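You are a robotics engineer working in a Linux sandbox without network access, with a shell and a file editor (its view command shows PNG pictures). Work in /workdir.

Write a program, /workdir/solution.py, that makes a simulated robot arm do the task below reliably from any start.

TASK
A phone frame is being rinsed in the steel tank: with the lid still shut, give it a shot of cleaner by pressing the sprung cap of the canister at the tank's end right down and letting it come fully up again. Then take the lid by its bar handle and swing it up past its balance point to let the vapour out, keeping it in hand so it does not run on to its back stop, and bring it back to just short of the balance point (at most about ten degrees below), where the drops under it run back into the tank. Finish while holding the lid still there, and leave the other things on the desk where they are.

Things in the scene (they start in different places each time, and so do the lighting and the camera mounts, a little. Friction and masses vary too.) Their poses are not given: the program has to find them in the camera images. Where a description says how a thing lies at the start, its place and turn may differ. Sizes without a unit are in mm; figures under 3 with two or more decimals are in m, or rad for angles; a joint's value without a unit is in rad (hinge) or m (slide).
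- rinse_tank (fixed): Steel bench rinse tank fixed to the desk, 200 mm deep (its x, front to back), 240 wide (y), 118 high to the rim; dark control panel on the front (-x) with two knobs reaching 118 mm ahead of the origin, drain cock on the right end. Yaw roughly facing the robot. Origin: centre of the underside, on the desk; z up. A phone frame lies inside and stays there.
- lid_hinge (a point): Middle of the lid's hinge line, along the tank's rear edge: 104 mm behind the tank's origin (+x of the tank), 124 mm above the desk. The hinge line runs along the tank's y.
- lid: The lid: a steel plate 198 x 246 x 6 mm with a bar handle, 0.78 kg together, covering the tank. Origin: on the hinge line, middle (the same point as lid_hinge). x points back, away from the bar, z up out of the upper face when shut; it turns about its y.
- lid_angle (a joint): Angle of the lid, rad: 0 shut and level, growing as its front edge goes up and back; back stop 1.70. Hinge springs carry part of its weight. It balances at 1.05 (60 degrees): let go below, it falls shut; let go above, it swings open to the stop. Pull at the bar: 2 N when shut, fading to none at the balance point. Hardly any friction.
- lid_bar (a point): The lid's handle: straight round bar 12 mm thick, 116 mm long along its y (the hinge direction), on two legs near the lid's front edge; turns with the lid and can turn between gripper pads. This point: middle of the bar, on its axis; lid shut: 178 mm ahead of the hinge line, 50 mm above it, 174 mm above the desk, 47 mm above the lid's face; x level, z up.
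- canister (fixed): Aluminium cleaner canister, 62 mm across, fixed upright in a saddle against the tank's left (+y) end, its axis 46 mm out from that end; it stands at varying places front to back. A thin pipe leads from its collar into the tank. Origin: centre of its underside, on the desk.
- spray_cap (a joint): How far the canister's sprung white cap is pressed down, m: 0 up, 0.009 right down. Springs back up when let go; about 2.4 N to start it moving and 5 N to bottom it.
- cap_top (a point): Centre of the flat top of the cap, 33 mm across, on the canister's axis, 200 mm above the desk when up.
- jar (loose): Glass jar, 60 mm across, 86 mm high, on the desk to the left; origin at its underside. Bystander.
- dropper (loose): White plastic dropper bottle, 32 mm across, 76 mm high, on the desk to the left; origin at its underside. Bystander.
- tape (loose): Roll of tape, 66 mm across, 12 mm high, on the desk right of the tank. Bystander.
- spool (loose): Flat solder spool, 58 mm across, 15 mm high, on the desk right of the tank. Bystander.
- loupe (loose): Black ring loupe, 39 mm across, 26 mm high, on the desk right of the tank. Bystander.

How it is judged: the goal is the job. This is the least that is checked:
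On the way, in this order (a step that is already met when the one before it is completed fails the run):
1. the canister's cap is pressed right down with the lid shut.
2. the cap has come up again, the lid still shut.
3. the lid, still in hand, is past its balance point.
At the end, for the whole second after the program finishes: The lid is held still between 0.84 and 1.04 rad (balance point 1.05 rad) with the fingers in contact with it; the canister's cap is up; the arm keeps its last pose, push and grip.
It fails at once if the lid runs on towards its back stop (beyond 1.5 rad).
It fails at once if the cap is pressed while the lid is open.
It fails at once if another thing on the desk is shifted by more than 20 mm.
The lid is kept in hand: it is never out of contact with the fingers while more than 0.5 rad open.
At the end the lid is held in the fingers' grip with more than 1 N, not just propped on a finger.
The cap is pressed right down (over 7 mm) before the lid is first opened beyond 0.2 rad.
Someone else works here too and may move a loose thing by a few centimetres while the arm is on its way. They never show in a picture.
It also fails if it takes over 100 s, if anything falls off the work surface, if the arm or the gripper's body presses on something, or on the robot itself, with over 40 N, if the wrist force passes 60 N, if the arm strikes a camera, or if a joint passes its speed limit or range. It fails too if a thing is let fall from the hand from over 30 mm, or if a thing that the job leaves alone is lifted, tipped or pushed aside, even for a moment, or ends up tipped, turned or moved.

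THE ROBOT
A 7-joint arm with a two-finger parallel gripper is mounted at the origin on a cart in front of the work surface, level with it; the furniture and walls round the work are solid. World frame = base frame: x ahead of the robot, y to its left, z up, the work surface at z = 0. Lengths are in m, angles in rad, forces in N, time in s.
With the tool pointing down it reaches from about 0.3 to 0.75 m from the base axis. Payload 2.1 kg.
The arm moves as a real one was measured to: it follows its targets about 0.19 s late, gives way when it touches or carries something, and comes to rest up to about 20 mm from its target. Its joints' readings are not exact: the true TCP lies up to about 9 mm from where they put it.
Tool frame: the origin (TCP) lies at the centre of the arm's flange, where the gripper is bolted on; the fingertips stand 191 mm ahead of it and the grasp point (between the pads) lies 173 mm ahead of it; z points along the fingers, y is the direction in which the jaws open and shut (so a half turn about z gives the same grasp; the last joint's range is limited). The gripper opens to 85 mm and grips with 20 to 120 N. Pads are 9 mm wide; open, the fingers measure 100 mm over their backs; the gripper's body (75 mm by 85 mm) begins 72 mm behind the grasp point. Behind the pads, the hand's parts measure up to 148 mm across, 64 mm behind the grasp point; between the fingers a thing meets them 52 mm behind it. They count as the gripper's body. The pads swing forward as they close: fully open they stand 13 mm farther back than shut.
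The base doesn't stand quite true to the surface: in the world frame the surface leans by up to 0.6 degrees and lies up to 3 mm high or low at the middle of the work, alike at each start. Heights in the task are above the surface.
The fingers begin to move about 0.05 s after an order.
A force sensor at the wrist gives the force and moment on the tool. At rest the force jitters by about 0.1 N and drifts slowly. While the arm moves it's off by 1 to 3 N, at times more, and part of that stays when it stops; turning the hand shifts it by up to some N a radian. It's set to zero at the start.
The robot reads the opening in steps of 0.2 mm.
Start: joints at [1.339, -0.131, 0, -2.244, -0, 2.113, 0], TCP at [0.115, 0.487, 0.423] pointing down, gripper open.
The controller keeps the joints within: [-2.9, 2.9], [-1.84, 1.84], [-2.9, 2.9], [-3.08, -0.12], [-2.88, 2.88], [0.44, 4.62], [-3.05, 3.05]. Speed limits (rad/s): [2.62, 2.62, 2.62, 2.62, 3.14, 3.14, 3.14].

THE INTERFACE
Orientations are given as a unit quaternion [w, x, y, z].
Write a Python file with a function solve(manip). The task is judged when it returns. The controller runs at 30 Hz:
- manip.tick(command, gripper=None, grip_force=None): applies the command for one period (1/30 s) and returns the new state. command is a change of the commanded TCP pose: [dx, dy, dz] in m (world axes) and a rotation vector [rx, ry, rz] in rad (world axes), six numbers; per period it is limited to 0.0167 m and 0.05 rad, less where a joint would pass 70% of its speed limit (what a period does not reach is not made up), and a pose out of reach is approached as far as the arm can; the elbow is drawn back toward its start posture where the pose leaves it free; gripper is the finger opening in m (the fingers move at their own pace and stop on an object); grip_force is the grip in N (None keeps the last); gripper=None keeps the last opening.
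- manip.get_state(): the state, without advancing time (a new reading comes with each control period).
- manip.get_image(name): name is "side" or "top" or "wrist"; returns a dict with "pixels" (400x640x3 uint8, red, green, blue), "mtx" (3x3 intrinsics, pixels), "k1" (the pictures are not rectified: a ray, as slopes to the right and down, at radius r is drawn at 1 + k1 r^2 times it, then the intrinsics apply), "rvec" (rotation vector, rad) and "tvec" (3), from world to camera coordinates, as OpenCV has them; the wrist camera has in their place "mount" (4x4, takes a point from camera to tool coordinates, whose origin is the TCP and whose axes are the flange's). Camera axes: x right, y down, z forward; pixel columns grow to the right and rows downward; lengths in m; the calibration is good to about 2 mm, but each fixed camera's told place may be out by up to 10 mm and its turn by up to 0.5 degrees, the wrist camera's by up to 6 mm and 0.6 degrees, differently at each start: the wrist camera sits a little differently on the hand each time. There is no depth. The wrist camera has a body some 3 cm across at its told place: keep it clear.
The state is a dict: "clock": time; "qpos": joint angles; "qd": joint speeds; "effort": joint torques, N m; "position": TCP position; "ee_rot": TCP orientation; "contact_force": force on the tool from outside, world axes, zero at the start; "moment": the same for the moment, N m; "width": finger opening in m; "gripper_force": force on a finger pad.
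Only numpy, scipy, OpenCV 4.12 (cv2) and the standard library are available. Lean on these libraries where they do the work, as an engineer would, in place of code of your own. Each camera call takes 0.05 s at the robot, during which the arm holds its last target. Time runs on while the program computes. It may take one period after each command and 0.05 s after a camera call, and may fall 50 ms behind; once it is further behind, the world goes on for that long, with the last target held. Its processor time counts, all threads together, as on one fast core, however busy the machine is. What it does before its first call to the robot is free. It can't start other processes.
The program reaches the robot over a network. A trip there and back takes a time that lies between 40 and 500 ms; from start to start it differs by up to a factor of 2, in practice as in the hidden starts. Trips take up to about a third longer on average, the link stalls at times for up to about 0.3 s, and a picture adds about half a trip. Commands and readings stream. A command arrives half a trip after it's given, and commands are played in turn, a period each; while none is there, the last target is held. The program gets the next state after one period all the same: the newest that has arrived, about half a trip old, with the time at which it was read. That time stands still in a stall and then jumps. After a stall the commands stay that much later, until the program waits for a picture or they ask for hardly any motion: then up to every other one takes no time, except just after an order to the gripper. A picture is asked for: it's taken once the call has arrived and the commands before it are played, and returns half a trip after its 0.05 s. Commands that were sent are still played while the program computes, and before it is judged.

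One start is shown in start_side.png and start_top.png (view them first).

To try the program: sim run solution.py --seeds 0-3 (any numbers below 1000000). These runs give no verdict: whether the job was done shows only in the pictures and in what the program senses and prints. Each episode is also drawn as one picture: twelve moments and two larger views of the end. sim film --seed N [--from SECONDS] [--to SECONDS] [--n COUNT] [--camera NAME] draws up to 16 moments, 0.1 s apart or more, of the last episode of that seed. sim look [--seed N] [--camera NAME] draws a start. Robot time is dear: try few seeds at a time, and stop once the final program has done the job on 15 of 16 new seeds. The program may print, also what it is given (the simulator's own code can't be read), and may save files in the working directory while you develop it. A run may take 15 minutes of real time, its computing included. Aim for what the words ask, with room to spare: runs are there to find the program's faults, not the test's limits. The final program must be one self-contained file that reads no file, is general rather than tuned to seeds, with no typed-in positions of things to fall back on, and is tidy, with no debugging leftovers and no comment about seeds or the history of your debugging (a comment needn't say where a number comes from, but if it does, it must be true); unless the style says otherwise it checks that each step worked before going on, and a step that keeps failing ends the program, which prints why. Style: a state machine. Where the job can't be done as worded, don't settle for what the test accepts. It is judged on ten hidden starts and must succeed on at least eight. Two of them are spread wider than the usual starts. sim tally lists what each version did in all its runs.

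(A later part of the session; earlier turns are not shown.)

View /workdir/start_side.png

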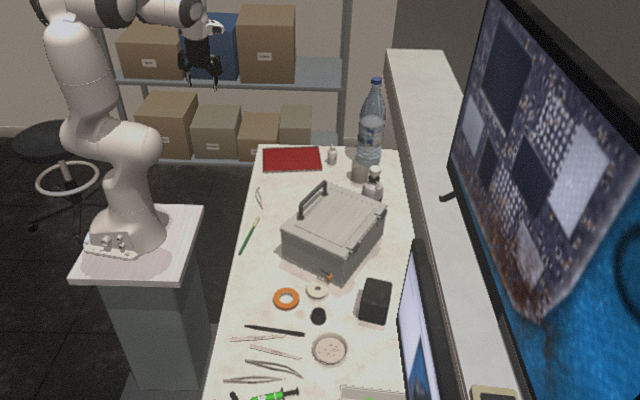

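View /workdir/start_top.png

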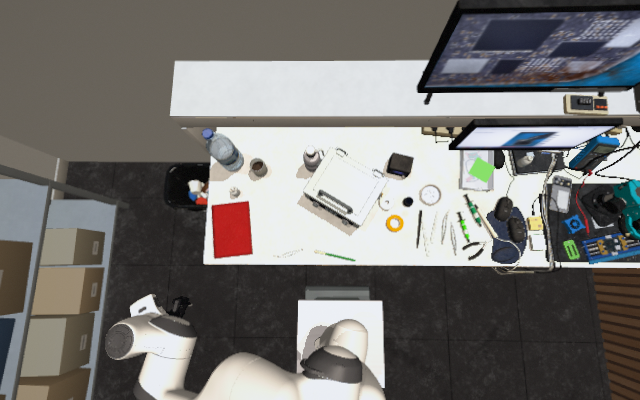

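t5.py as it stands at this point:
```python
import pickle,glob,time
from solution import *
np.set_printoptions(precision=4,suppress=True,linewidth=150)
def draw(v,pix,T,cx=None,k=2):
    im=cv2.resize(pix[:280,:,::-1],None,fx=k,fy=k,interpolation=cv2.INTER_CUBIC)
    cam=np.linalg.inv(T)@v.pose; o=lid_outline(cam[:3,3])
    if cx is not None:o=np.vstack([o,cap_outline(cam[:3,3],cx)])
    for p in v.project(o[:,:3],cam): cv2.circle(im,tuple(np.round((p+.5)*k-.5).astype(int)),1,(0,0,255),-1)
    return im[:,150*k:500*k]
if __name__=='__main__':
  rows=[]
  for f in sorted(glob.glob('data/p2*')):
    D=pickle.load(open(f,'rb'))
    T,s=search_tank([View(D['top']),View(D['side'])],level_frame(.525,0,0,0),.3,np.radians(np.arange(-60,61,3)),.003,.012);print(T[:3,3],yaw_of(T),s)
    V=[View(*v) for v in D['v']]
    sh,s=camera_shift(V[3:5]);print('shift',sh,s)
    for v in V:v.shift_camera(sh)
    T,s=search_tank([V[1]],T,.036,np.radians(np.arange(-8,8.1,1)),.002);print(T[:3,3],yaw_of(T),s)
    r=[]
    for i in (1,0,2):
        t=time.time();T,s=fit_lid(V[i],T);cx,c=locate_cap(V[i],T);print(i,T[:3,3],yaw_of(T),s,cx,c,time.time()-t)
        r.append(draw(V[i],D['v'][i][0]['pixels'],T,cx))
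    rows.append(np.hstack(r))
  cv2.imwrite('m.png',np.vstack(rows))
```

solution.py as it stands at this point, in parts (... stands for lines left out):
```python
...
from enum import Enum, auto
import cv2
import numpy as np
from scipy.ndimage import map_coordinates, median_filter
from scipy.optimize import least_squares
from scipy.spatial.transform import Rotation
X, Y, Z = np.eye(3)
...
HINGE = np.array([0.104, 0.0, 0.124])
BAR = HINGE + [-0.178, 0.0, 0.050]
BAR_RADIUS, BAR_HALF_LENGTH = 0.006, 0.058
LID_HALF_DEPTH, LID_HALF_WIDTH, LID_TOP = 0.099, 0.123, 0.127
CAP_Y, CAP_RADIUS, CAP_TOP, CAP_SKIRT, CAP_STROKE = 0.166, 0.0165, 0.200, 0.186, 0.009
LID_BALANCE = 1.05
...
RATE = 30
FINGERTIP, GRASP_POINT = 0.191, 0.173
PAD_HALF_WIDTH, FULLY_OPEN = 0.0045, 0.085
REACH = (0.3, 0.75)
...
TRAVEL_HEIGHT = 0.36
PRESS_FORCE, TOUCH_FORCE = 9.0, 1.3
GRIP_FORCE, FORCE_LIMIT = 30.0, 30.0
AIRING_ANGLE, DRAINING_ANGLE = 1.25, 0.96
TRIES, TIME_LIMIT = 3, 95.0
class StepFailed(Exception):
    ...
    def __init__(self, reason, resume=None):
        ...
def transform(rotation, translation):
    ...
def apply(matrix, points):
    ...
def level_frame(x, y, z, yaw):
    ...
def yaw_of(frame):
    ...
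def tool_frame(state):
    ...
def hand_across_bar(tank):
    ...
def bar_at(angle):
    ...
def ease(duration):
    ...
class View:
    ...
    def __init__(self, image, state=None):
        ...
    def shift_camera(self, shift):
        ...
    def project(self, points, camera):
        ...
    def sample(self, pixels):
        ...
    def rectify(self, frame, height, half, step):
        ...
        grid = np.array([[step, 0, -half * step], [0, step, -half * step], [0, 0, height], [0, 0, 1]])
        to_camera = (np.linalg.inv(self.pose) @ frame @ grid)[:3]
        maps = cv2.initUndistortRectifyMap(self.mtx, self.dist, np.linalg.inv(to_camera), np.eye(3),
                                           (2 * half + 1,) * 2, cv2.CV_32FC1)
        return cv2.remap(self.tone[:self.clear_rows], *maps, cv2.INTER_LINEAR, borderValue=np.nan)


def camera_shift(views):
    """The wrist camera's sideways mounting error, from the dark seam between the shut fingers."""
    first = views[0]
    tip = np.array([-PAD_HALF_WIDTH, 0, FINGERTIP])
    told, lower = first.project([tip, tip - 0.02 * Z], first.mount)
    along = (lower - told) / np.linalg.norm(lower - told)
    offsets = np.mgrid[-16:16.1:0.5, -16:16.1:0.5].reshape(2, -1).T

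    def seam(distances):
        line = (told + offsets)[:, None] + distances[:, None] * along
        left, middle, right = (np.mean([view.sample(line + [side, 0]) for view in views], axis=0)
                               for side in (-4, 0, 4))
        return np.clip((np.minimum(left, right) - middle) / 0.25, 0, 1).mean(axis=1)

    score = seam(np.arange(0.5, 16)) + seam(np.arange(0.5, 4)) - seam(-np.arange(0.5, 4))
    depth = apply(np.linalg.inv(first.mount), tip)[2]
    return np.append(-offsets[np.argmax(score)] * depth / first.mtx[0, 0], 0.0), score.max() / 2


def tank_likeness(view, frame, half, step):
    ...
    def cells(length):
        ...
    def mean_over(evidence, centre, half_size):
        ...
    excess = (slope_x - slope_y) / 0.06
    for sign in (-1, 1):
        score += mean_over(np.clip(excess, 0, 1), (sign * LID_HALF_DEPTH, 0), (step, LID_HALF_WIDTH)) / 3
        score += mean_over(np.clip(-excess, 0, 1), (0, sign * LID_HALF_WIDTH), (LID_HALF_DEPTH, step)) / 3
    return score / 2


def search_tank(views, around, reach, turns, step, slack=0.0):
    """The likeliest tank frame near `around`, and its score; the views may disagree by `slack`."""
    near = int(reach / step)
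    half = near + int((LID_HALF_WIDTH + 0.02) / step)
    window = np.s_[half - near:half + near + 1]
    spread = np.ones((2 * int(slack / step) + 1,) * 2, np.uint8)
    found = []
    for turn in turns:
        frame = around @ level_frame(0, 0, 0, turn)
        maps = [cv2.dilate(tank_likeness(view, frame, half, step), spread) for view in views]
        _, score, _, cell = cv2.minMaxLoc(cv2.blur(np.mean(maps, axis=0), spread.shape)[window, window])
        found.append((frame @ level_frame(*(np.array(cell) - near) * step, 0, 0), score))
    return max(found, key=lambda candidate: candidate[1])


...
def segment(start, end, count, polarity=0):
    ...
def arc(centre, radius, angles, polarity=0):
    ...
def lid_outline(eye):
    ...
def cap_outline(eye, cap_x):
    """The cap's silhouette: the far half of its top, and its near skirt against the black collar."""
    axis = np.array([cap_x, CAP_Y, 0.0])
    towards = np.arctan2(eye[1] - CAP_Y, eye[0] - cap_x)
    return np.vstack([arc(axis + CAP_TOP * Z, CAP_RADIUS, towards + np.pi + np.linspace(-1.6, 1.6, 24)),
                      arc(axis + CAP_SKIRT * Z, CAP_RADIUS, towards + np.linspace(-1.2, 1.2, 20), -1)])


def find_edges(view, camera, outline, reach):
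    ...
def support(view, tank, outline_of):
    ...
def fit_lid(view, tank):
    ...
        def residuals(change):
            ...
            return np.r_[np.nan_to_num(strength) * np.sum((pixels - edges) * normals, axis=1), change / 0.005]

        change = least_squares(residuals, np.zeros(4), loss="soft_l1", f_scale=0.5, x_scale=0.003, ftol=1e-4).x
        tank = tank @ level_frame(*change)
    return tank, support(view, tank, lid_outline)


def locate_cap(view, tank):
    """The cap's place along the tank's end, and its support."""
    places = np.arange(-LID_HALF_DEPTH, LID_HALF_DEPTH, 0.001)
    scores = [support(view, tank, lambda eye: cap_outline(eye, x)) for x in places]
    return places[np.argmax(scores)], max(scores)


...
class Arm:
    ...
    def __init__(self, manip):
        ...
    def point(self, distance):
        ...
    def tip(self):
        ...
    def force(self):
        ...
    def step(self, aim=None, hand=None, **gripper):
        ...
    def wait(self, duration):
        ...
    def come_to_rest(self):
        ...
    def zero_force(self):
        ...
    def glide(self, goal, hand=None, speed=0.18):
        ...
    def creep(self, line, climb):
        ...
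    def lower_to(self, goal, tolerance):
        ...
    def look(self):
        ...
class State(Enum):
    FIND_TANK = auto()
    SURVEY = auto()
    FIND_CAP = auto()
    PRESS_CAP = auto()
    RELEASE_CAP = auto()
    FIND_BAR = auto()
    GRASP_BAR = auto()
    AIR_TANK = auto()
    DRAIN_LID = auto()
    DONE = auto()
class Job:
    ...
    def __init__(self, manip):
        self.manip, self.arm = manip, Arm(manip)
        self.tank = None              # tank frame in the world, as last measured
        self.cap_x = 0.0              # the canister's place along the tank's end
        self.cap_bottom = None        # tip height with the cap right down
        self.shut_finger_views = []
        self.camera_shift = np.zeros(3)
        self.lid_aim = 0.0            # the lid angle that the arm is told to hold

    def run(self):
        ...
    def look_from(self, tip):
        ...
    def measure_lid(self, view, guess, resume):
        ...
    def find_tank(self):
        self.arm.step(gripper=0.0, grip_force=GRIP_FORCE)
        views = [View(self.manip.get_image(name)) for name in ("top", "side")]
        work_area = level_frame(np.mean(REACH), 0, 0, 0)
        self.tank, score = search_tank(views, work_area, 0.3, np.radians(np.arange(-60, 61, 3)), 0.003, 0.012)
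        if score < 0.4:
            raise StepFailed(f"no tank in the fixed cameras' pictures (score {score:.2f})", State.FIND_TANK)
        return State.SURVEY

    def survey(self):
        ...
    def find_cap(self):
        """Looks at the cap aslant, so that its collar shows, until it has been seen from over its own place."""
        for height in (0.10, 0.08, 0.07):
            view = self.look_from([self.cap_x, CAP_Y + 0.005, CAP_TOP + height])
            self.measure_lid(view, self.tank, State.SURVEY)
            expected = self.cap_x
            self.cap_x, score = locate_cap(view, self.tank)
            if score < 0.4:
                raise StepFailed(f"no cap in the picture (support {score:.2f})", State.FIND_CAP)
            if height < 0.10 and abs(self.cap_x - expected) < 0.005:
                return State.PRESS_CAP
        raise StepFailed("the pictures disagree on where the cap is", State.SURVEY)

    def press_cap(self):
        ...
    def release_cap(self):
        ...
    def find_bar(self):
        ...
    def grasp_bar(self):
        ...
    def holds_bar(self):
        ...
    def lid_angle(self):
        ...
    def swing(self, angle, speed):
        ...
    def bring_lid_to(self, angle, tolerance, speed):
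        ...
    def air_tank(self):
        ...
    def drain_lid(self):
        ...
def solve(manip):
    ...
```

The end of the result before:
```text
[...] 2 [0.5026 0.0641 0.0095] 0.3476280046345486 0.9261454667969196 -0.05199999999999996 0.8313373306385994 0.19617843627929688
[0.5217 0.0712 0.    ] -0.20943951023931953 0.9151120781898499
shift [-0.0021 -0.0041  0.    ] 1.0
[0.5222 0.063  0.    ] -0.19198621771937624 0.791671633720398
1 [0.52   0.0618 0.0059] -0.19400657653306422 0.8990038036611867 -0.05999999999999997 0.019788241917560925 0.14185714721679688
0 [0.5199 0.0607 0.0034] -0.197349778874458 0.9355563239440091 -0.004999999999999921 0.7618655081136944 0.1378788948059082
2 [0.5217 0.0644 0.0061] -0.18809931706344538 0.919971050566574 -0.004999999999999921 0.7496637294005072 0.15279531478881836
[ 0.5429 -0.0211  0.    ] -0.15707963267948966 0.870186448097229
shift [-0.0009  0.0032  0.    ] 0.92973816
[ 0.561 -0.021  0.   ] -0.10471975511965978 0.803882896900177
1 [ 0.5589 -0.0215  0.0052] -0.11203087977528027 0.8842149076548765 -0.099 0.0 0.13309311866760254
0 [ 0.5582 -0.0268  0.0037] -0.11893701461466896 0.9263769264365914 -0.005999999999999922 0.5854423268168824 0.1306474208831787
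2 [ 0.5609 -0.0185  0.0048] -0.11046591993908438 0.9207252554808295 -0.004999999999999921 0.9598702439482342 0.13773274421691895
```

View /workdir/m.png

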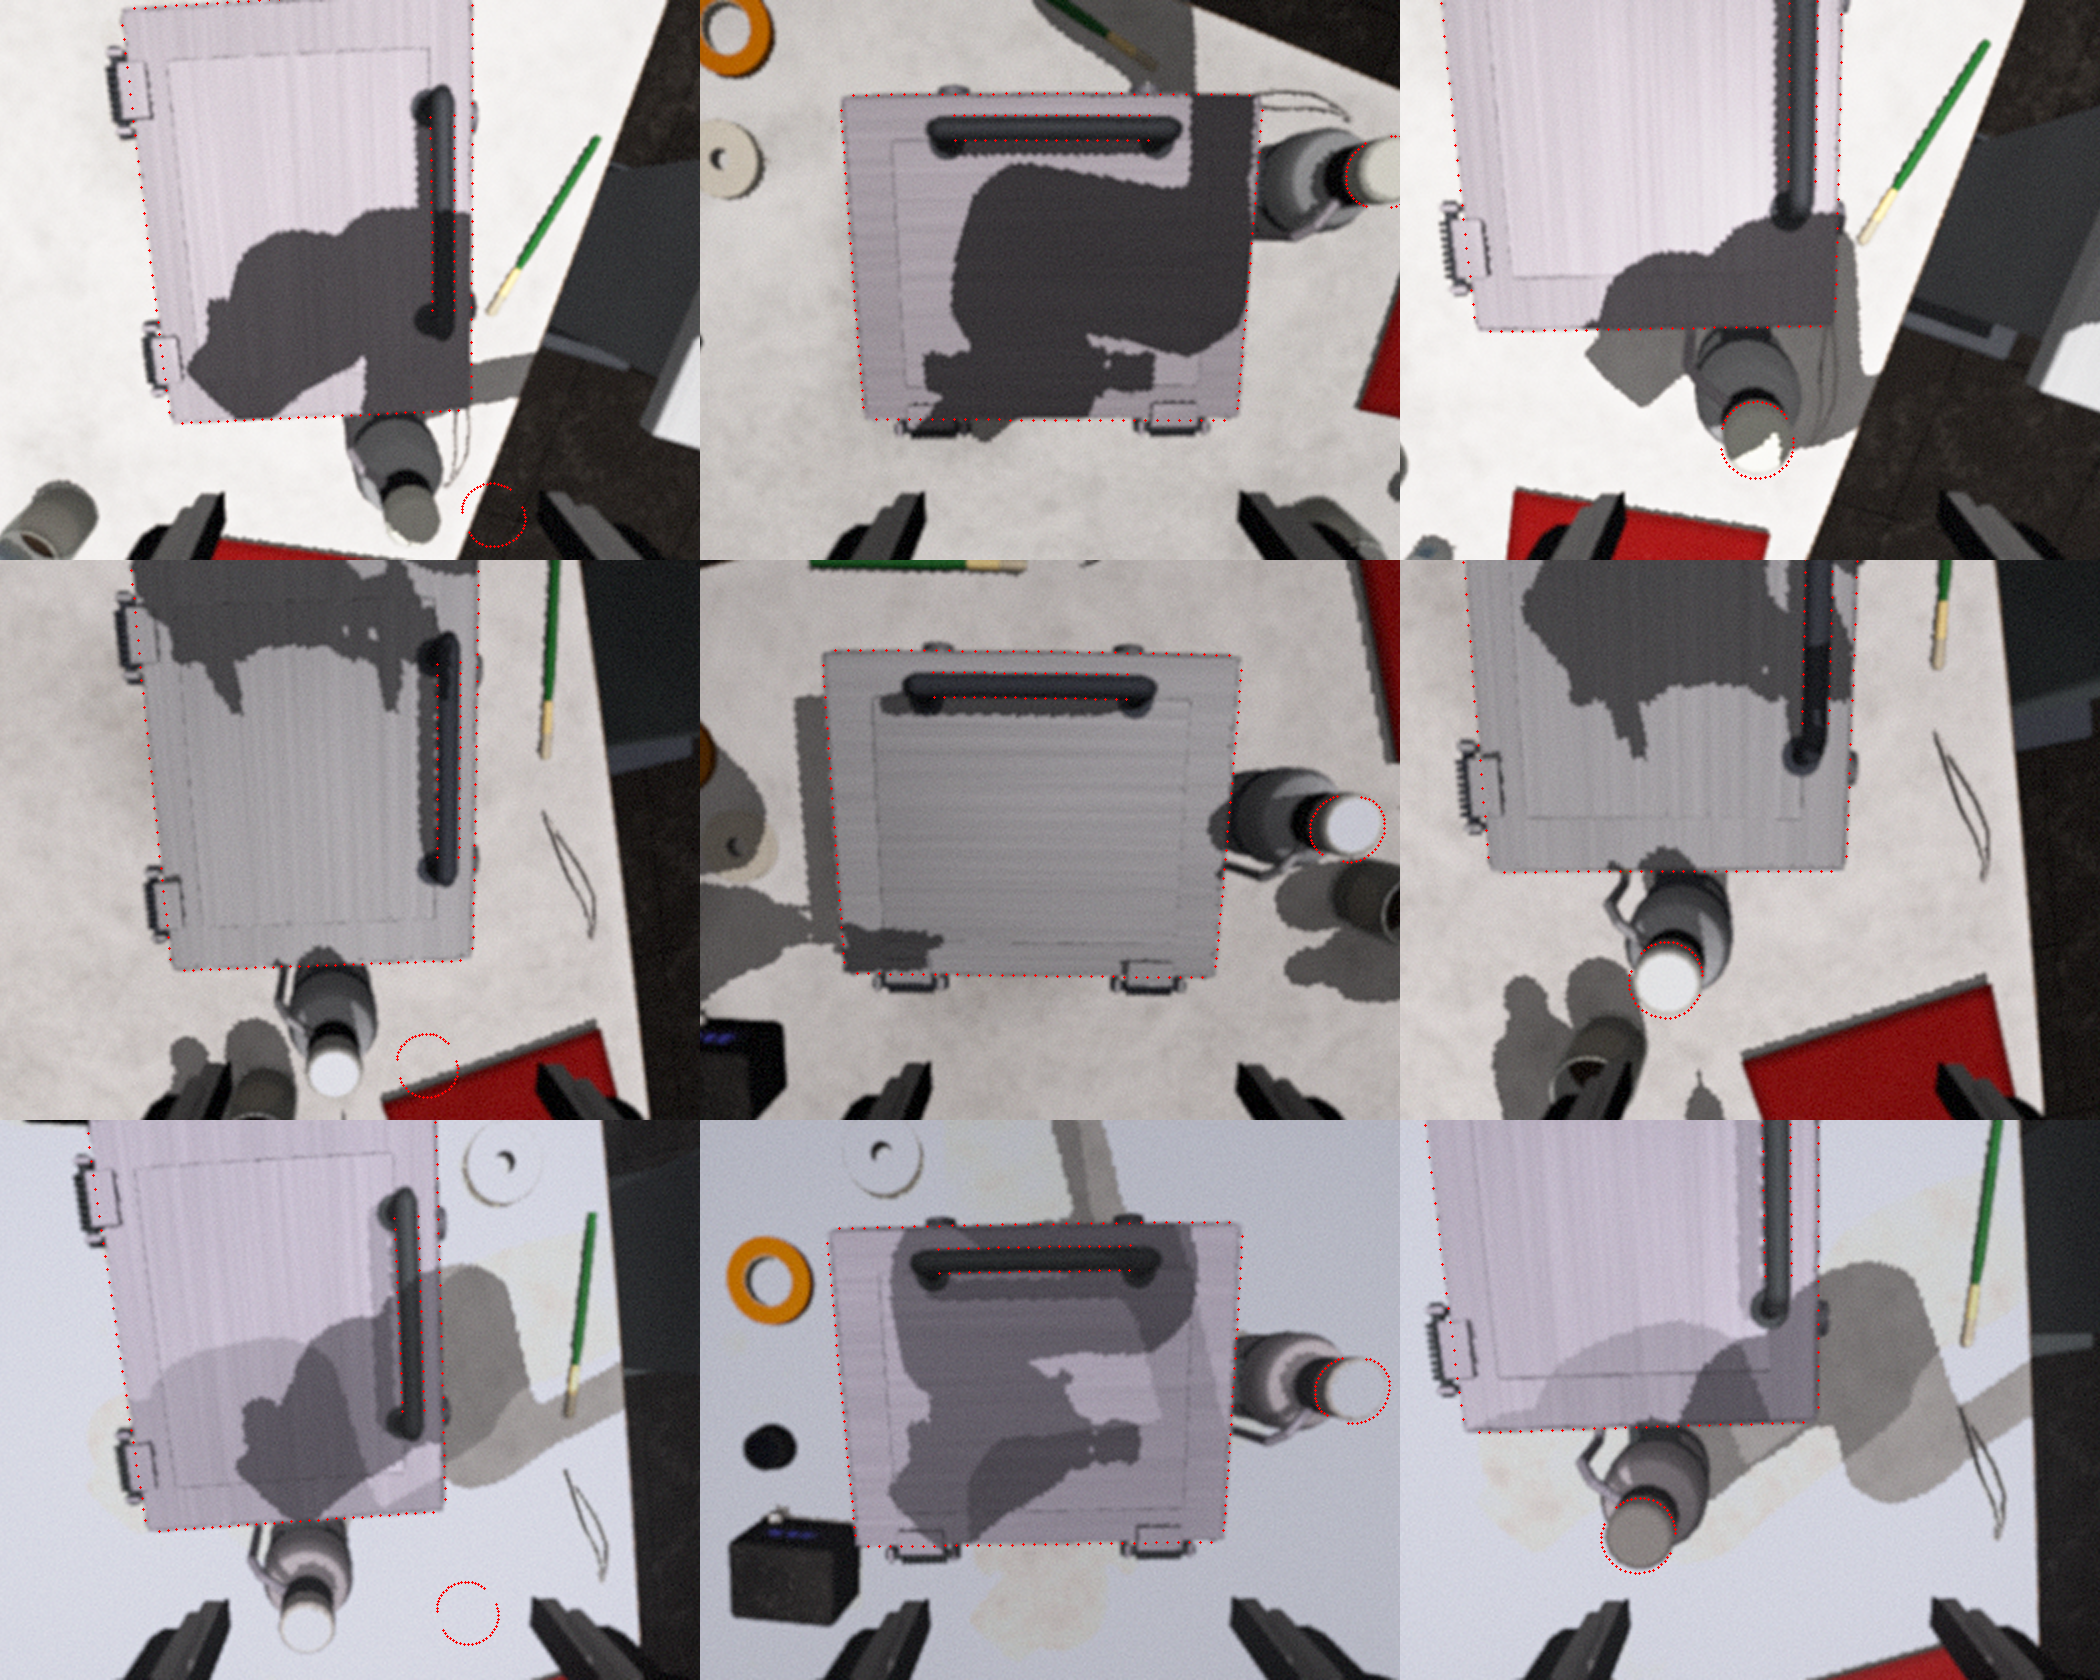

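```bash
cd /workdir; sed -i 's/arc(axis + CAP_TOP \* Z, CAP_RADIUS, towards/arc(axis + CAP_RIM * Z, CAP_RADIUS, towards/; s/^CAP_Y, CAP_RADIUS, CAP_TOP, CAP_SKIRT, CAP_STROKE = .*/CAP_Y, CAP_RADIUS, CAP_STROKE = 0.166, 0.0165, 0.009\nCAP_TOP, CAP_RIM, CAP_SKIRT = 0.200, 0.197, 0.186/' solution.py
cat > wrap.py <<'E'

import pickle, time
np.set_printoptions(precision=4,suppress=True,linewidth=150)
def solve(manip):
    D=dict(log=[],fits=[],ims=[],marks=[])
    class P:
        def get_state(s): return manip.get_state()
        def get_image(s,n):
            im=manip.get_image(n); D['ims'].append((n,im)); return im
        def tick(s,*a,**k):
            st=manip.tick(*a,**k); D['log'].append((job.arm.aim.copy(),job.arm.force_zero,st)); return st
    job=Job(P()); g=globals()
    def spy(name,show):
        f=g[name]
        def w(*a):
            r=f(*a); print('   ',name,show(a,r)); return r
        g[name]=w
    def sf(a,r): D['fits'].append([len(D['ims'])-1,a[0].pose,r[0],None]); return r[0][:3,3],round(yaw_of(r[0]),3),round(r[1],2)
    def sc(a,r): D['fits'][-1][3]=r[0]; return np.round(r,3)
    spy('fit_lid',sf); spy('locate_cap',sc); spy('camera_shift',lambda a,r:(r[0],round(float(r[1]),2)))
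    spy('search_tank',lambda a,r:(r[0][:3,3],round(yaw_of(r[0]),3),round(r[1],2)))
    for s in State:
        n=s.name.lower()
        if hasattr(job,n):
            def w(f=getattr(job,n),n=n):
                D['marks'].append((n,len(D['log'])))
                try: return f()
                finally:
                    a=job.arm
                    print(n,'t',round(a.state['clock'],1),'tip',apply(np.linalg.inv(job.tank),a.tip),'F',a.force.round(1),'w',a.state['width'],round(a.state['gripper_force'],1),'ang',round(job.lid_angle(),3))
                    if n=='air_tank' and EXTRA: D['air']=({k:manip.get_image(k) for k in('side','wrist')},job.lid_angle())
            setattr(job,n,w)
    job.run()
    D['end']=({k:manip.get_image(k) for k in('side','wrist','top')},job.lid_angle()); D['tank']=job.tank; D['cap_x']=job.cap_x; D['shift']=job.camera_shift
    pickle.dump(D,open(f'data/r_{int(time.time()*1000)}.pkl','wb'))
EXTRA=True
E
cat solution.py wrap.py > dev.py; sim run dev.py --seeds 0
```

```text
seed 0: ran (55.25 s, 0.85 s of it while the program computed)
  peaks (forces smoothed over 0.04 s; joint_speed as a share of its limit): {'wrist_N': 12.67, 'joint_speed': 0.21}
  printed:
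        search_tank (array([ 0.5404, -0.0302,  0.    ]), np.float64(-0.314), 0.94)
    find_tank t 0.0 tip [-0.5644  0.3593  0.2298] F [0. 0. 0.] w 0.085466 0.0 ang -0.091
        camera_shift (array([-0.0027, -0.0032,  0.    ]), 0.95)
        search_tank (array([ 0.5508, -0.0374,  0.    ]), np.float64(-0.279), 0.94)
        fit_lid (array([ 0.5492, -0.0365,  0.0087]), np.float64(-0.277), np.float64(0.92))
    survey t 7.9 tip [-0.0336  0.0627  0.3469] F [0.6 0.2 0.2] w 0.0 0.0 ang 0.778
        camera_shift (array([-0.0027, -0.0032,  0.    ]), 0.95)
        fit_lid (array([ 0.5517, -0.0342,  0.0069]), np.float64(-0.272), np.float64(0.93))
        locate_cap [0.012 0.775]
        camera_shift (array([-0.0027, -0.0032,  0.    ]), 0.95)
        fit_lid (array([ 0.5514, -0.0338,  0.0068]), np.float64(-0.271), np.float64(0.94))
        locate_cap [0.013 0.754]
    find_cap t 13.0 tip [0.0054 0.1671 0.2758] F [ 0.1 -0.   0.2] w 0.0 0.0 ang 0.772
    press_cap t 22.5 tip [0.0132 0.1663 0.1926] F [-3.6 -0.7 12.2] w -0.0 6.0 ang 0.489
    release_cap t 27.1 tip [0.0181 0.1693 0.2105] F [ 0.1 -0.3 -0.1] w 0.0 0.0 ang 0.608
        camera_shift (array([-0.0029, -0.0038,  0.    ]), 0.99)
        fit_lid (array([ 0.5468, -0.0358,  0.0078]), np.float64(-0.276), np.float64(0.95))
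    find_bar t 31.6 tip [-0.0709  0.0076  0.2796] F [ 0.3 -0.1  0.1] w 0.0 0.0 ang 0.509
    grasp_bar t 37.3 tip [-0.0744 -0.0006  0.153 ] F [-3.2  0.3  3.8] w 0.009966000000000001 34.5 ang -0.016
    air_tank t 45.1 tip [ 0.1002 -0.0059  0.2942] F [-2.1 -1.4  6.4] w 0.009966000000000001 31.9 ang 1.275
    drain_lid t 52.3 tip [ 0.0402 -0.0046  0.2818] F [-1.3 -0.6  7.2] w 0.009966000000000001 32.5 ang 0.948
    Done: holding the lid at 0.95 rad.
seed 0 drawn, picture: /workdir/pics/film_7_0.png
1 run
```

View /workdir/pics/film_7_0.png

```bash
cd /workdir; python3 -c "import matplotlib; print(matplotlib.__version__)"; cat > t6.py <<'E'
import sys
from t5 import *
f=sorted(glob.glob('data/r_*'))[int(sys.argv[1])];D=pickle.load(open(f,'rb'));Ti=np.linalg.inv(D['tank']);M=dict(D['marks'])
for i in range(M[sys.argv[2]],M.get(sys.argv[3],len(D['log'])),int(sys.argv[4])):
    a,z,s=D['log'][i];tip=apply(tool_frame(s),FINGERTIP*Z)
    print(round(s['clock'],2),(apply(Ti,a)*1e3).round(1),(apply(Ti,tip)*1e3).round(1),(Ti[:3,:3]@(s['contact_force']-z)).round(1),round(s['width']*1e3,1),round(s['gripper_force'],1))
cv2.imwrite('m.png',np.vstack([np.hstack([D[k][0][n]['pixels'][...,::-1] for n in('side','wrist')]) for k in('air','end') if k in D]))
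E
python3 t6.py -1 press_cap find_bar 6; python3 t6.py -1 grasp_bar x 12
```

View /workdir/m.png

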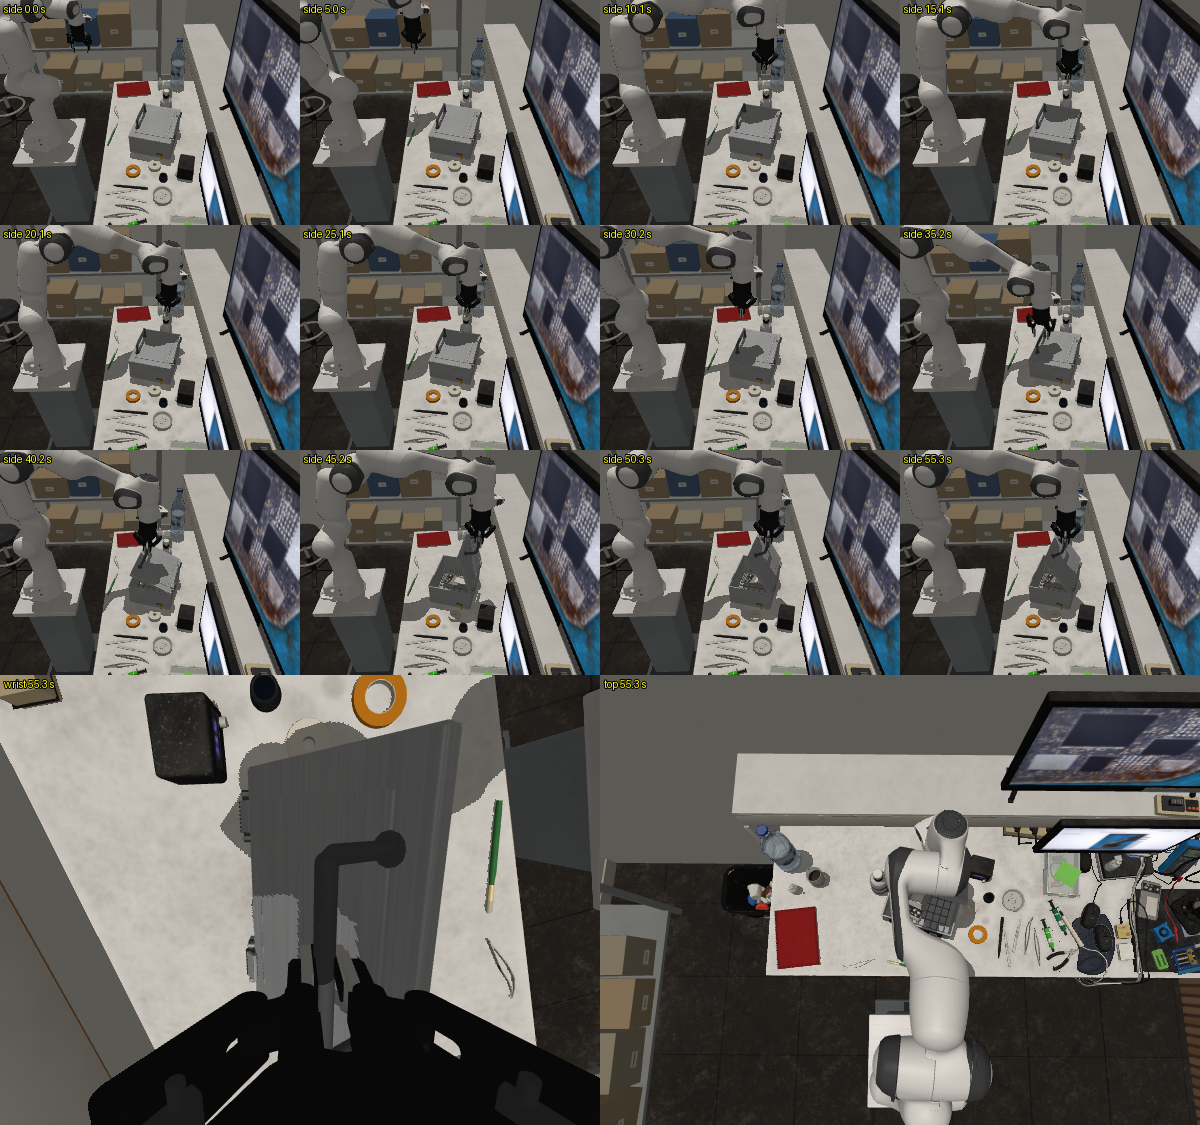

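```text
13.12 [ 18.1 173.9 278.4] [ 11.  170.3 274.3] [0.1 0.1 0.1] 0.0 0.0
13.36 [ 18.1 173.9 278.4] [ 10.9 170.3 274.3] [0.  0.2 0.1] 0.0 0.0
13.56 [ 18.9 173.8 274.4] [ 11.  170.3 274.3] [-0.1 -0.2  0.1] 0.0 0.0
13.76 [ 20.2 173.6 268.4] [ 10.9 170.4 274.3] [-0.  -0.1 -0.1] 0.0 0.0
13.94 [ 21.4 173.4 262.4] [ 11.1 170.4 273.7] [-0.5 -0.2  0.2] 0.0 0.0
14.15 [ 22.5 173.2 256.4] [ 13.2 170.7 269.5] [-0.4  0.5  0.1] 0.0 0.0
14.35 [ 23.3 173.  250.4] [ 15.6 171.1 263.6] [ 0.1 -0.1  0.1] 0.0 0.0
14.55 [ 23.7 172.6 244.5] [ 18.  171.5 258.3] [-0.  -0.1 -0. ] 0.0 0.0
14.73 [ 23.7 172.2 239. ] [ 19.7 171.9 253.7] [-0.  -0.2  0.3] 0.0 0.0
14.94 [ 23.5 171.8 234.4] [ 20.6 171.8 247.6] [-0.2 -0.5  0. ] 0.0 0.0
15.15 [ 23.1 171.4 230.5] [ 20.9 171.5 241.5] [-0.7  0.   0. ] 0.0 0.0
15.36 [ 22.8 171.1 227.5] [ 20.7 171.2 236.2] [ 0.3 -0.3 -0.3] 0.0 0.0
15.54 [ 22.4 170.8 225.2] [ 20.4 170.9 232.4] [-0.  -0.4  0. ] 0.0 0.0
15.77 [ 22.2 170.5 223.4] [ 19.9 170.4 228.6] [ 0.3 -0.   0.2] 0.0 0.0
15.94 [ 22.  170.3 222. ] [ 19.6 170.2 226.4] [-0.   0.3 -0. ] 0.0 0.0
16.15 [ 21.8 170.2 221. ] [ 19.1 170.  224.3] [ 0.1 -0.  -0.1] 0.0 0.0
16.34 [ 21.8 170.1 220.2] [ 18.8 169.9 222.8] [ 0.2 -0.2  0.1] 0.0 0.0
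16.54 [ 21.7 170.  219.6] [ 18.7 169.7 221.7] [-0.  -0.1  0. ] 0.0 0.0
16.76 [ 21.7 169.9 219.4] [ 18.5 169.6 220.8] [-0.1  0.2  0. ] 0.0 0.0
16.93 [ 21.7 169.9 219.1] [ 18.4 169.5 220.3] [ 0.3 -0.2  0.1] 0.0 0.0
17.15 [ 21.8 169.9 217.1] [ 18.3 169.5 219.7] [-0.1 -0.3  0.1] 0.0 0.0
17.36 [ 21.8 169.8 215.1] [ 18.3 169.5 219.6] [-0.  -0.3  0.1] 0.0 0.0
17.56 [ 21.9 169.8 213.1] [ 18.3 169.6 218.3] [-0.2 -0.2 -0.5] 0.0 0.0
17.75 [ 21.9 169.7 211.1] [ 18.4 169.5 216.2] [-0.2 -0.1 -0.1] 0.0 0.0
17.96 [ 21.9 169.7 209.1] [ 18.4 169.5 214. ] [-0.2  0.1  0.3] 0.0 0.0
18.16 [ 22.  169.6 207.1] [ 18.4 169.4 211.9] [ 0.  -0.2 -0. ] 0.0 0.0
18.33 [ 22.  169.6 205.1] [ 18.5 169.4 210.3] [ 0.3 -0.4  0.3] 0.0 0.0
18.56 [ 22.  169.6 203.1] [ 18.5 169.3 208. ] [-0.4 -0.3  0.6] 0.0 0.0
18.76 [ 22.  169.6 201.1] [ 18.5 169.4 206. ] [-0.1 -0.1  0.2] 0.0 0.0
18.93 [ 22.  169.5 199.1] [ 18.5 169.4 204.3] [ 0.2 -0.  -0.1] 0.0 0.0
19.16 [ 22.  169.5 197.1] [ 18.6 169.3 202. ] [-0.2 -0.3  0.3] 0.0 0.0
19.36 [ 22.  169.5 195.1] [ 18.6 169.3 200.4] [-1.  -0.7  2. ] -0.0 1.1
19.53 [ 22.  169.5 193.1] [ 18.6 169.3 200.4] [-0.8 -0.6  2.3] -0.0 1.1
19.75 [ 22.  169.5 191.1] [ 18.7 169.3 199.8] [-0.8 -0.6  2.6] -0.0 1.2
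19.96 [ 22.  169.5 189.1] [ 18.6 169.4 198.6] [-0.6 -0.5  3.2] -0.0 1.4
20.12 [ 22.  169.5 187.1] [ 18.7 169.3 197.7] [-0.6 -0.5  3.3] -0.0 1.5
20.34 [ 22.  169.5 185.1] [ 18.6 169.4 196.5] [-0.4 -0.6  3.6] -0.0 1.7
20.51 [ 22.  169.5 183.1] [ 18.7 169.4 195.4] [-0.6 -0.5  3.7] -0.0 1.9
20.74 [ 22.  169.5 181.1] [ 18.7 169.5 193.9] [-0.9 -0.6  4. ] -0.0 2.1
20.94 [ 22.  169.5 179.1] [ 18.7 169.4 192.7] [-1.  -0.9  4.6] -0.0 2.3
21.15 [ 22.  169.5 177.1] [ 18.7 169.4 191.3] [-0.9 -0.4  6. ] -0.0 3.1
21.36 [ 22.  169.5 175.1] [ 18.8 169.5 191.3] [-1.7 -0.9  7.1] -0.0 3.3
21.56 [ 22.  169.5 173.1] [ 18.8 169.5 191.2] [-2.1 -1.   8.5] -0.0 4.1
21.76 [ 22.  169.5 171.4] [ 18.9 169.5 191.1] [-2.6 -1.2  9.9] -0.0 4.8
21.96 [ 22.  169.5 171.4] [ 18.8 169.5 191.1] [-2.8 -1.3 11.2] -0.0 5.5
22.15 [ 22.  169.5 171.4] [ 18.9 169.5 191. ] [-3.6 -1.6 12.2] -0.0 6.0
22.34 [ 22.  169.5 171.4] [ 18.8 169.5 191. ] [-3.2 -1.5 12.2] -0.0 6.0
22.53 [ 22.  169.5 171.4] [ 18.8 169.6 191. ] [-3.3 -1.6 12.3] -0.0 6.0
22.76 [ 22.  169.5 173.8] [ 18.9 169.5 191. ] [-3.6 -1.6 12.4] -0.0 6.0
22.96 [ 22.  169.5 176.2] [ 18.9 169.5 191. ] [-3.6 -1.5 12.3] -0.0 6.0
23.15 [ 22.  169.5 178.6] [ 18.9 169.5 191. ] [-3.3 -1.6 12.2] -0.0 6.0
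23.36 [ 22.  169.5 181. ] [ 18.8 169.5 191. ] [-3.2 -1.6 11.8] -0.0 5.7
23.56 [ 22.  169.5 183.4] [ 18.8 169.5 191.1] [-3.1 -1.6 10.8] -0.0 5.2
23.73 [ 22.  169.5 185.8] [ 18.9 169.6 191.1] [-3.1 -1.6  9.8] -0.0 4.8
23.95 [ 22.  169.5 188.2] [ 18.9 169.5 191.2] [-2.8 -1.5  8.5] -0.0 4.2
24.06 [ 22.  169.5 190.6] [ 18.9 169.6 191.2] [-2.8 -1.6  8.1] -0.0 4.0
24.32 [ 22.  169.5 193. ] [ 18.9 169.6 191.3] [-2.6 -1.4  6.8] -0.0 3.2
24.56 [ 22.  169.5 195.4] [ 18.9 169.6 191.3] [-2.6 -1.4  6.4] -0.0 3.1
24.76 [ 22.  169.5 197.8] [ 18.9 169.5 191.4] [-2.7 -1.3  5.3] -0.0 2.6
24.94 [ 22.  169.5 200.2] [ 19.  169.6 191.6] [-2.8 -1.5  4.7] -0.0 2.4
25.16 [ 22.  169.5 202.6] [ 19.1 169.6 192.8] [-3.6 -2.4  4.6] -0.0 2.2
25.31 [ 22.  169.5 205. ] [ 19.1 169.6 193.8] [-3.4 -2.1  4.4] -0.0 2.1
25.56 [ 22.  169.5 207.4] [ 19.  169.5 195.6] [-3.1 -1.7  3.4] -0.0 1.8
25.73 [ 22.  169.5 209.8] [ 18.9 169.6 196.8] [-3.  -1.8  3.5] -0.0 1.6
25.96 [ 22.  169.5 212.2] [ 18.9 169.5 198.5] [-2.6 -1.8  3. ] -0.0 1.4
26.16 [ 22.  169.5 214.6] [ 19.5 169.9 200.2] [-1.5 -1.6  1.8] -0.0 1.1
26.36 [ 22.  169.5 217. ] [ 20.5 170.7 201.8] [ 0.  -0.5 -0.1] 0.0 0.0
26.52 [ 22.  169.5 219.4] [ 21.4 171.3 203. ] [-0.2  0.1 -0.2] 0.0 0.0
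26.76 [ 22.  169.5 221.8] [ 22.8 172.  205.1] [-0.  -0.6 -0.4] 0.0 0.0
26.92 [ 22.  169.5 224.2] [ 23.2 172.2 206.6] [-0.1 -0.1 -0.2] 0.0 0.0
27.15 [ 22.  169.5 226.6] [ 23.7 172.5 208.9] [ 0.2 -0.3 -0.1] 0.0 0.0
31.68 [-67.6   2.8 282.4] [-68.4   7.6 279.6] [0.3 0.  0.3] 0.0 0.0
32.08 [-67.6   2.8 279.5] [-68.4   7.6 279.6] [-0.   0.  -0.2] 9.7 0.0
32.48 [-67.6   2.8 231.3] [-68.4   7.4 279.6] [-0.2  0.1 -0. ] 59.9 0.0
32.88 [-68.    2.  208.4] [-69.1   6.9 263.8] [ 0.5 -0.8 -0.1] 59.9 0.0
33.27 [-68.3  -0.  196.4] [-72.4   5.7 215.3] [ 0.9  0.6 -0.4] 59.9 0.0
33.63 [-68.   -1.7 184.4] [-72.3   4.  205.1] [ 0.2  0.1 -0.1] 59.9 0.0
34.08 [-67.7  -2.6 172.5] [-72.7   1.5 192.3] [-0.2  0.   0.1] 59.9 0.0
34.48 [-67.3  -2.9 163. ] [-72.3  -0.  180.3] [-0.2  0.   0.1] 59.9 0.0
34.88 [-67.1  -2.8 156.9] [-71.9  -0.9 168.8] [-0.5  0.4  0.1] 59.9 0.0
35.24 [-67.1  -2.5 153.6] [-71.6  -1.1 161.5] [-0.1 -0.4  0.2] 59.9 0.0
35.68 [-67.1  -2.1 152.2] [-71.4  -1.  156.2] [-0.1 -0.3 -0.3] 59.9 0.0
36.08 [-67.1  -2.1 152.1] [-71.3  -0.8 153.9] [-0.3 -0.2  0.3] 59.9 0.0
36.48 [-67.1  -2.1 152.1] [-71.2  -0.6 153.3] [-0.1 -0.2 -0.1] 19.0 0.0
36.88 [-67.1  -2.1 152.1] [-74.4  -0.6 153. ] [-3.3 -0.3  3.8] 10.0 34.5
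37.28 [-67.1  -2.1 152.1] [-74.4  -0.6 153. ] [-3.2 -0.4  3.7] 10.0 34.5
37.68 [-66.6  -2.1 153.8] [-74.4  -0.6 153. ] [-3.2 -0.5  3.7] 10.0 34.5
38.08 [-64.3  -2.1 161.2] [-74.4  -0.6 153. ] [-3.3 -0.3  3.8] 10.0 34.5
38.48 [-59.6  -2.1 173.7] [-74.2  -0.6 153.3] [-3.8 -0.1  1.5] 10.0 34.3
38.88 [-51.6  -2.1 190.3] [-73.5  -0.6 155.6] [-5.5 -0.7 -1.8] 10.0 34.0
39.28 [-39.7  -2.1 209.4] [-69.5  -1.1 168.8] [-6.1 -0.5 -2.6] 10.0 33.8
39.68 [-23.6  -2.1 228.9] [-61.6  -1.5 188. ] [-7.1 -0.3 -0.4] 10.0 33.5
40.08 [ -3.9  -2.1 247. ] [-47.   -2.1 213.5] [-5.9 -1.4 -2. ] 10.0 32.8
40.47 [ 18.3  -2.1 262.1] [-30.3  -2.7 234.7] [-6.3 -0.9 -0.3] 10.0 32.2
40.88 [ 41.1  -2.1 273.3] [ -9.   -3.4 254.9] [-6.8 -2.1  4.3] 10.0 32.0
41.27 [ 62.7  -2.1 280.6] [ 14.9  -4.1 271.6] [-5.6 -1.9  4.6] 10.0 31.5
41.67 [ 81.1  -2.1 284.6] [ 39.1  -4.7 283.6] [-5.3 -2.6  5.5] 10.0 30.9
42.06 [ 94.8  -2.1 286.3] [ 62.3  -5.1 290.6] [-3.3 -2.   7.5] 10.0 31.1
42.46 [103.   -2.1 286.8] [ 81.7  -5.5 293.4] [-2.7 -2.8  6.2] 10.0 31.5
42.87 [105.2  -2.1 286.9] [ 94.5  -5.7 294.1] [-1.5 -2.   6.2] 10.0 31.8
43.28 [105.2  -2.1 286.9] [100.1  -5.8 294.2] [-1.6 -2.5  6.5] 10.0 31.9
43.68 [105.2  -2.1 286.9] [100.2  -5.8 294.2] [-1.9 -2.2  6.4] 10.0 31.9
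44.07 [105.2  -2.1 286.9] [100.2  -5.9 294.2] [-1.7 -2.   6.3] 10.0 31.9
44.48 [105.2  -2.1 286.9] [100.2  -5.8 294.2] [-1.7 -2.   6.4] 10.0 31.9
44.85 [105.2  -2.1 286.9] [100.2  -5.9 294.2] [-1.7 -1.8  6.5] 10.0 31.9
46.32 [104.8  -2.1 286.9] [100.2  -5.9 294.2] [-1.7 -2.1  6.3] 10.0 31.9
46.7 [ 98.9  -2.1 286.6] [100.2  -5.9 294.2] [-1.7 -1.8  6.5] 10.0 31.9
47.12 [ 87.4  -2.1 285.5] [100.2  -5.9 294.2] [-1.5 -2.4  6.4] 10.0 31.9
47.52 [ 73.2  -2.1 283.1] [ 98.4  -5.8 294.1] [-0.9 -3.   7.3] 10.0 32.0
47.92 [ 60.   -2.1 279.9] [ 83.6  -5.6 293. ] [ 0.7 -1.5  6.2] 10.0 31.9
48.33 [ 51.   -2.1 277. ] [ 72.1  -5.4 291.3] [ 0.5 -2.1  7.2] 10.0 31.9
48.73 [ 48.1  -2.1 276. ] [ 63.   -5.  289.3] [ 0.8 -1.7  7.5] 10.0 32.0
49.12 [ 48.1  -2.1 276. ] [ 57.   -5.  287.7] [ 0.2 -1.4  7.4] 10.0 32.0
49.52 [ 48.1  -2.1 276. ] [ 56.7  -4.9 287.6] [ 0.  -1.5  7.3] 10.0 32.0
49.92 [ 42.6  -2.1 273.9] [ 56.7  -4.9 287.6] [ 0.2 -1.2  7.6] 10.0 32.0
50.32 [ 34.8  -2.1 270.6] [ 53.1  -4.8 286.4] [-0.  -1.2  7.4] 10.0 32.2
50.73 [ 34.2  -2.1 270.3] [ 43.   -4.6 282.9] [-1.3 -1.   7.9] 10.0 32.5
51.11 [ 34.2  -2.1 270.3] [ 40.1  -4.5 281.7] [-1.1 -1.   7.2] 10.0 32.5
51.51 [ 34.2  -2.1 270.3] [ 40.1  -4.6 281.8] [-1.1 -0.8  7.4] 10.0 32.5
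51.91 [ 34.2  -2.1 270.3] [ 40.2  -4.6 281.7] [-1.2 -0.8  7.4] 10.0 32.5
Traceback (most recent call last):
  File "<string>", line 1, in <module>
    import matplotlib; print(matplotlib.__version__)
    ^^^^^^^^^^^^^^^^^
ModuleNotFoundError: No module named 'matplotlib'
```

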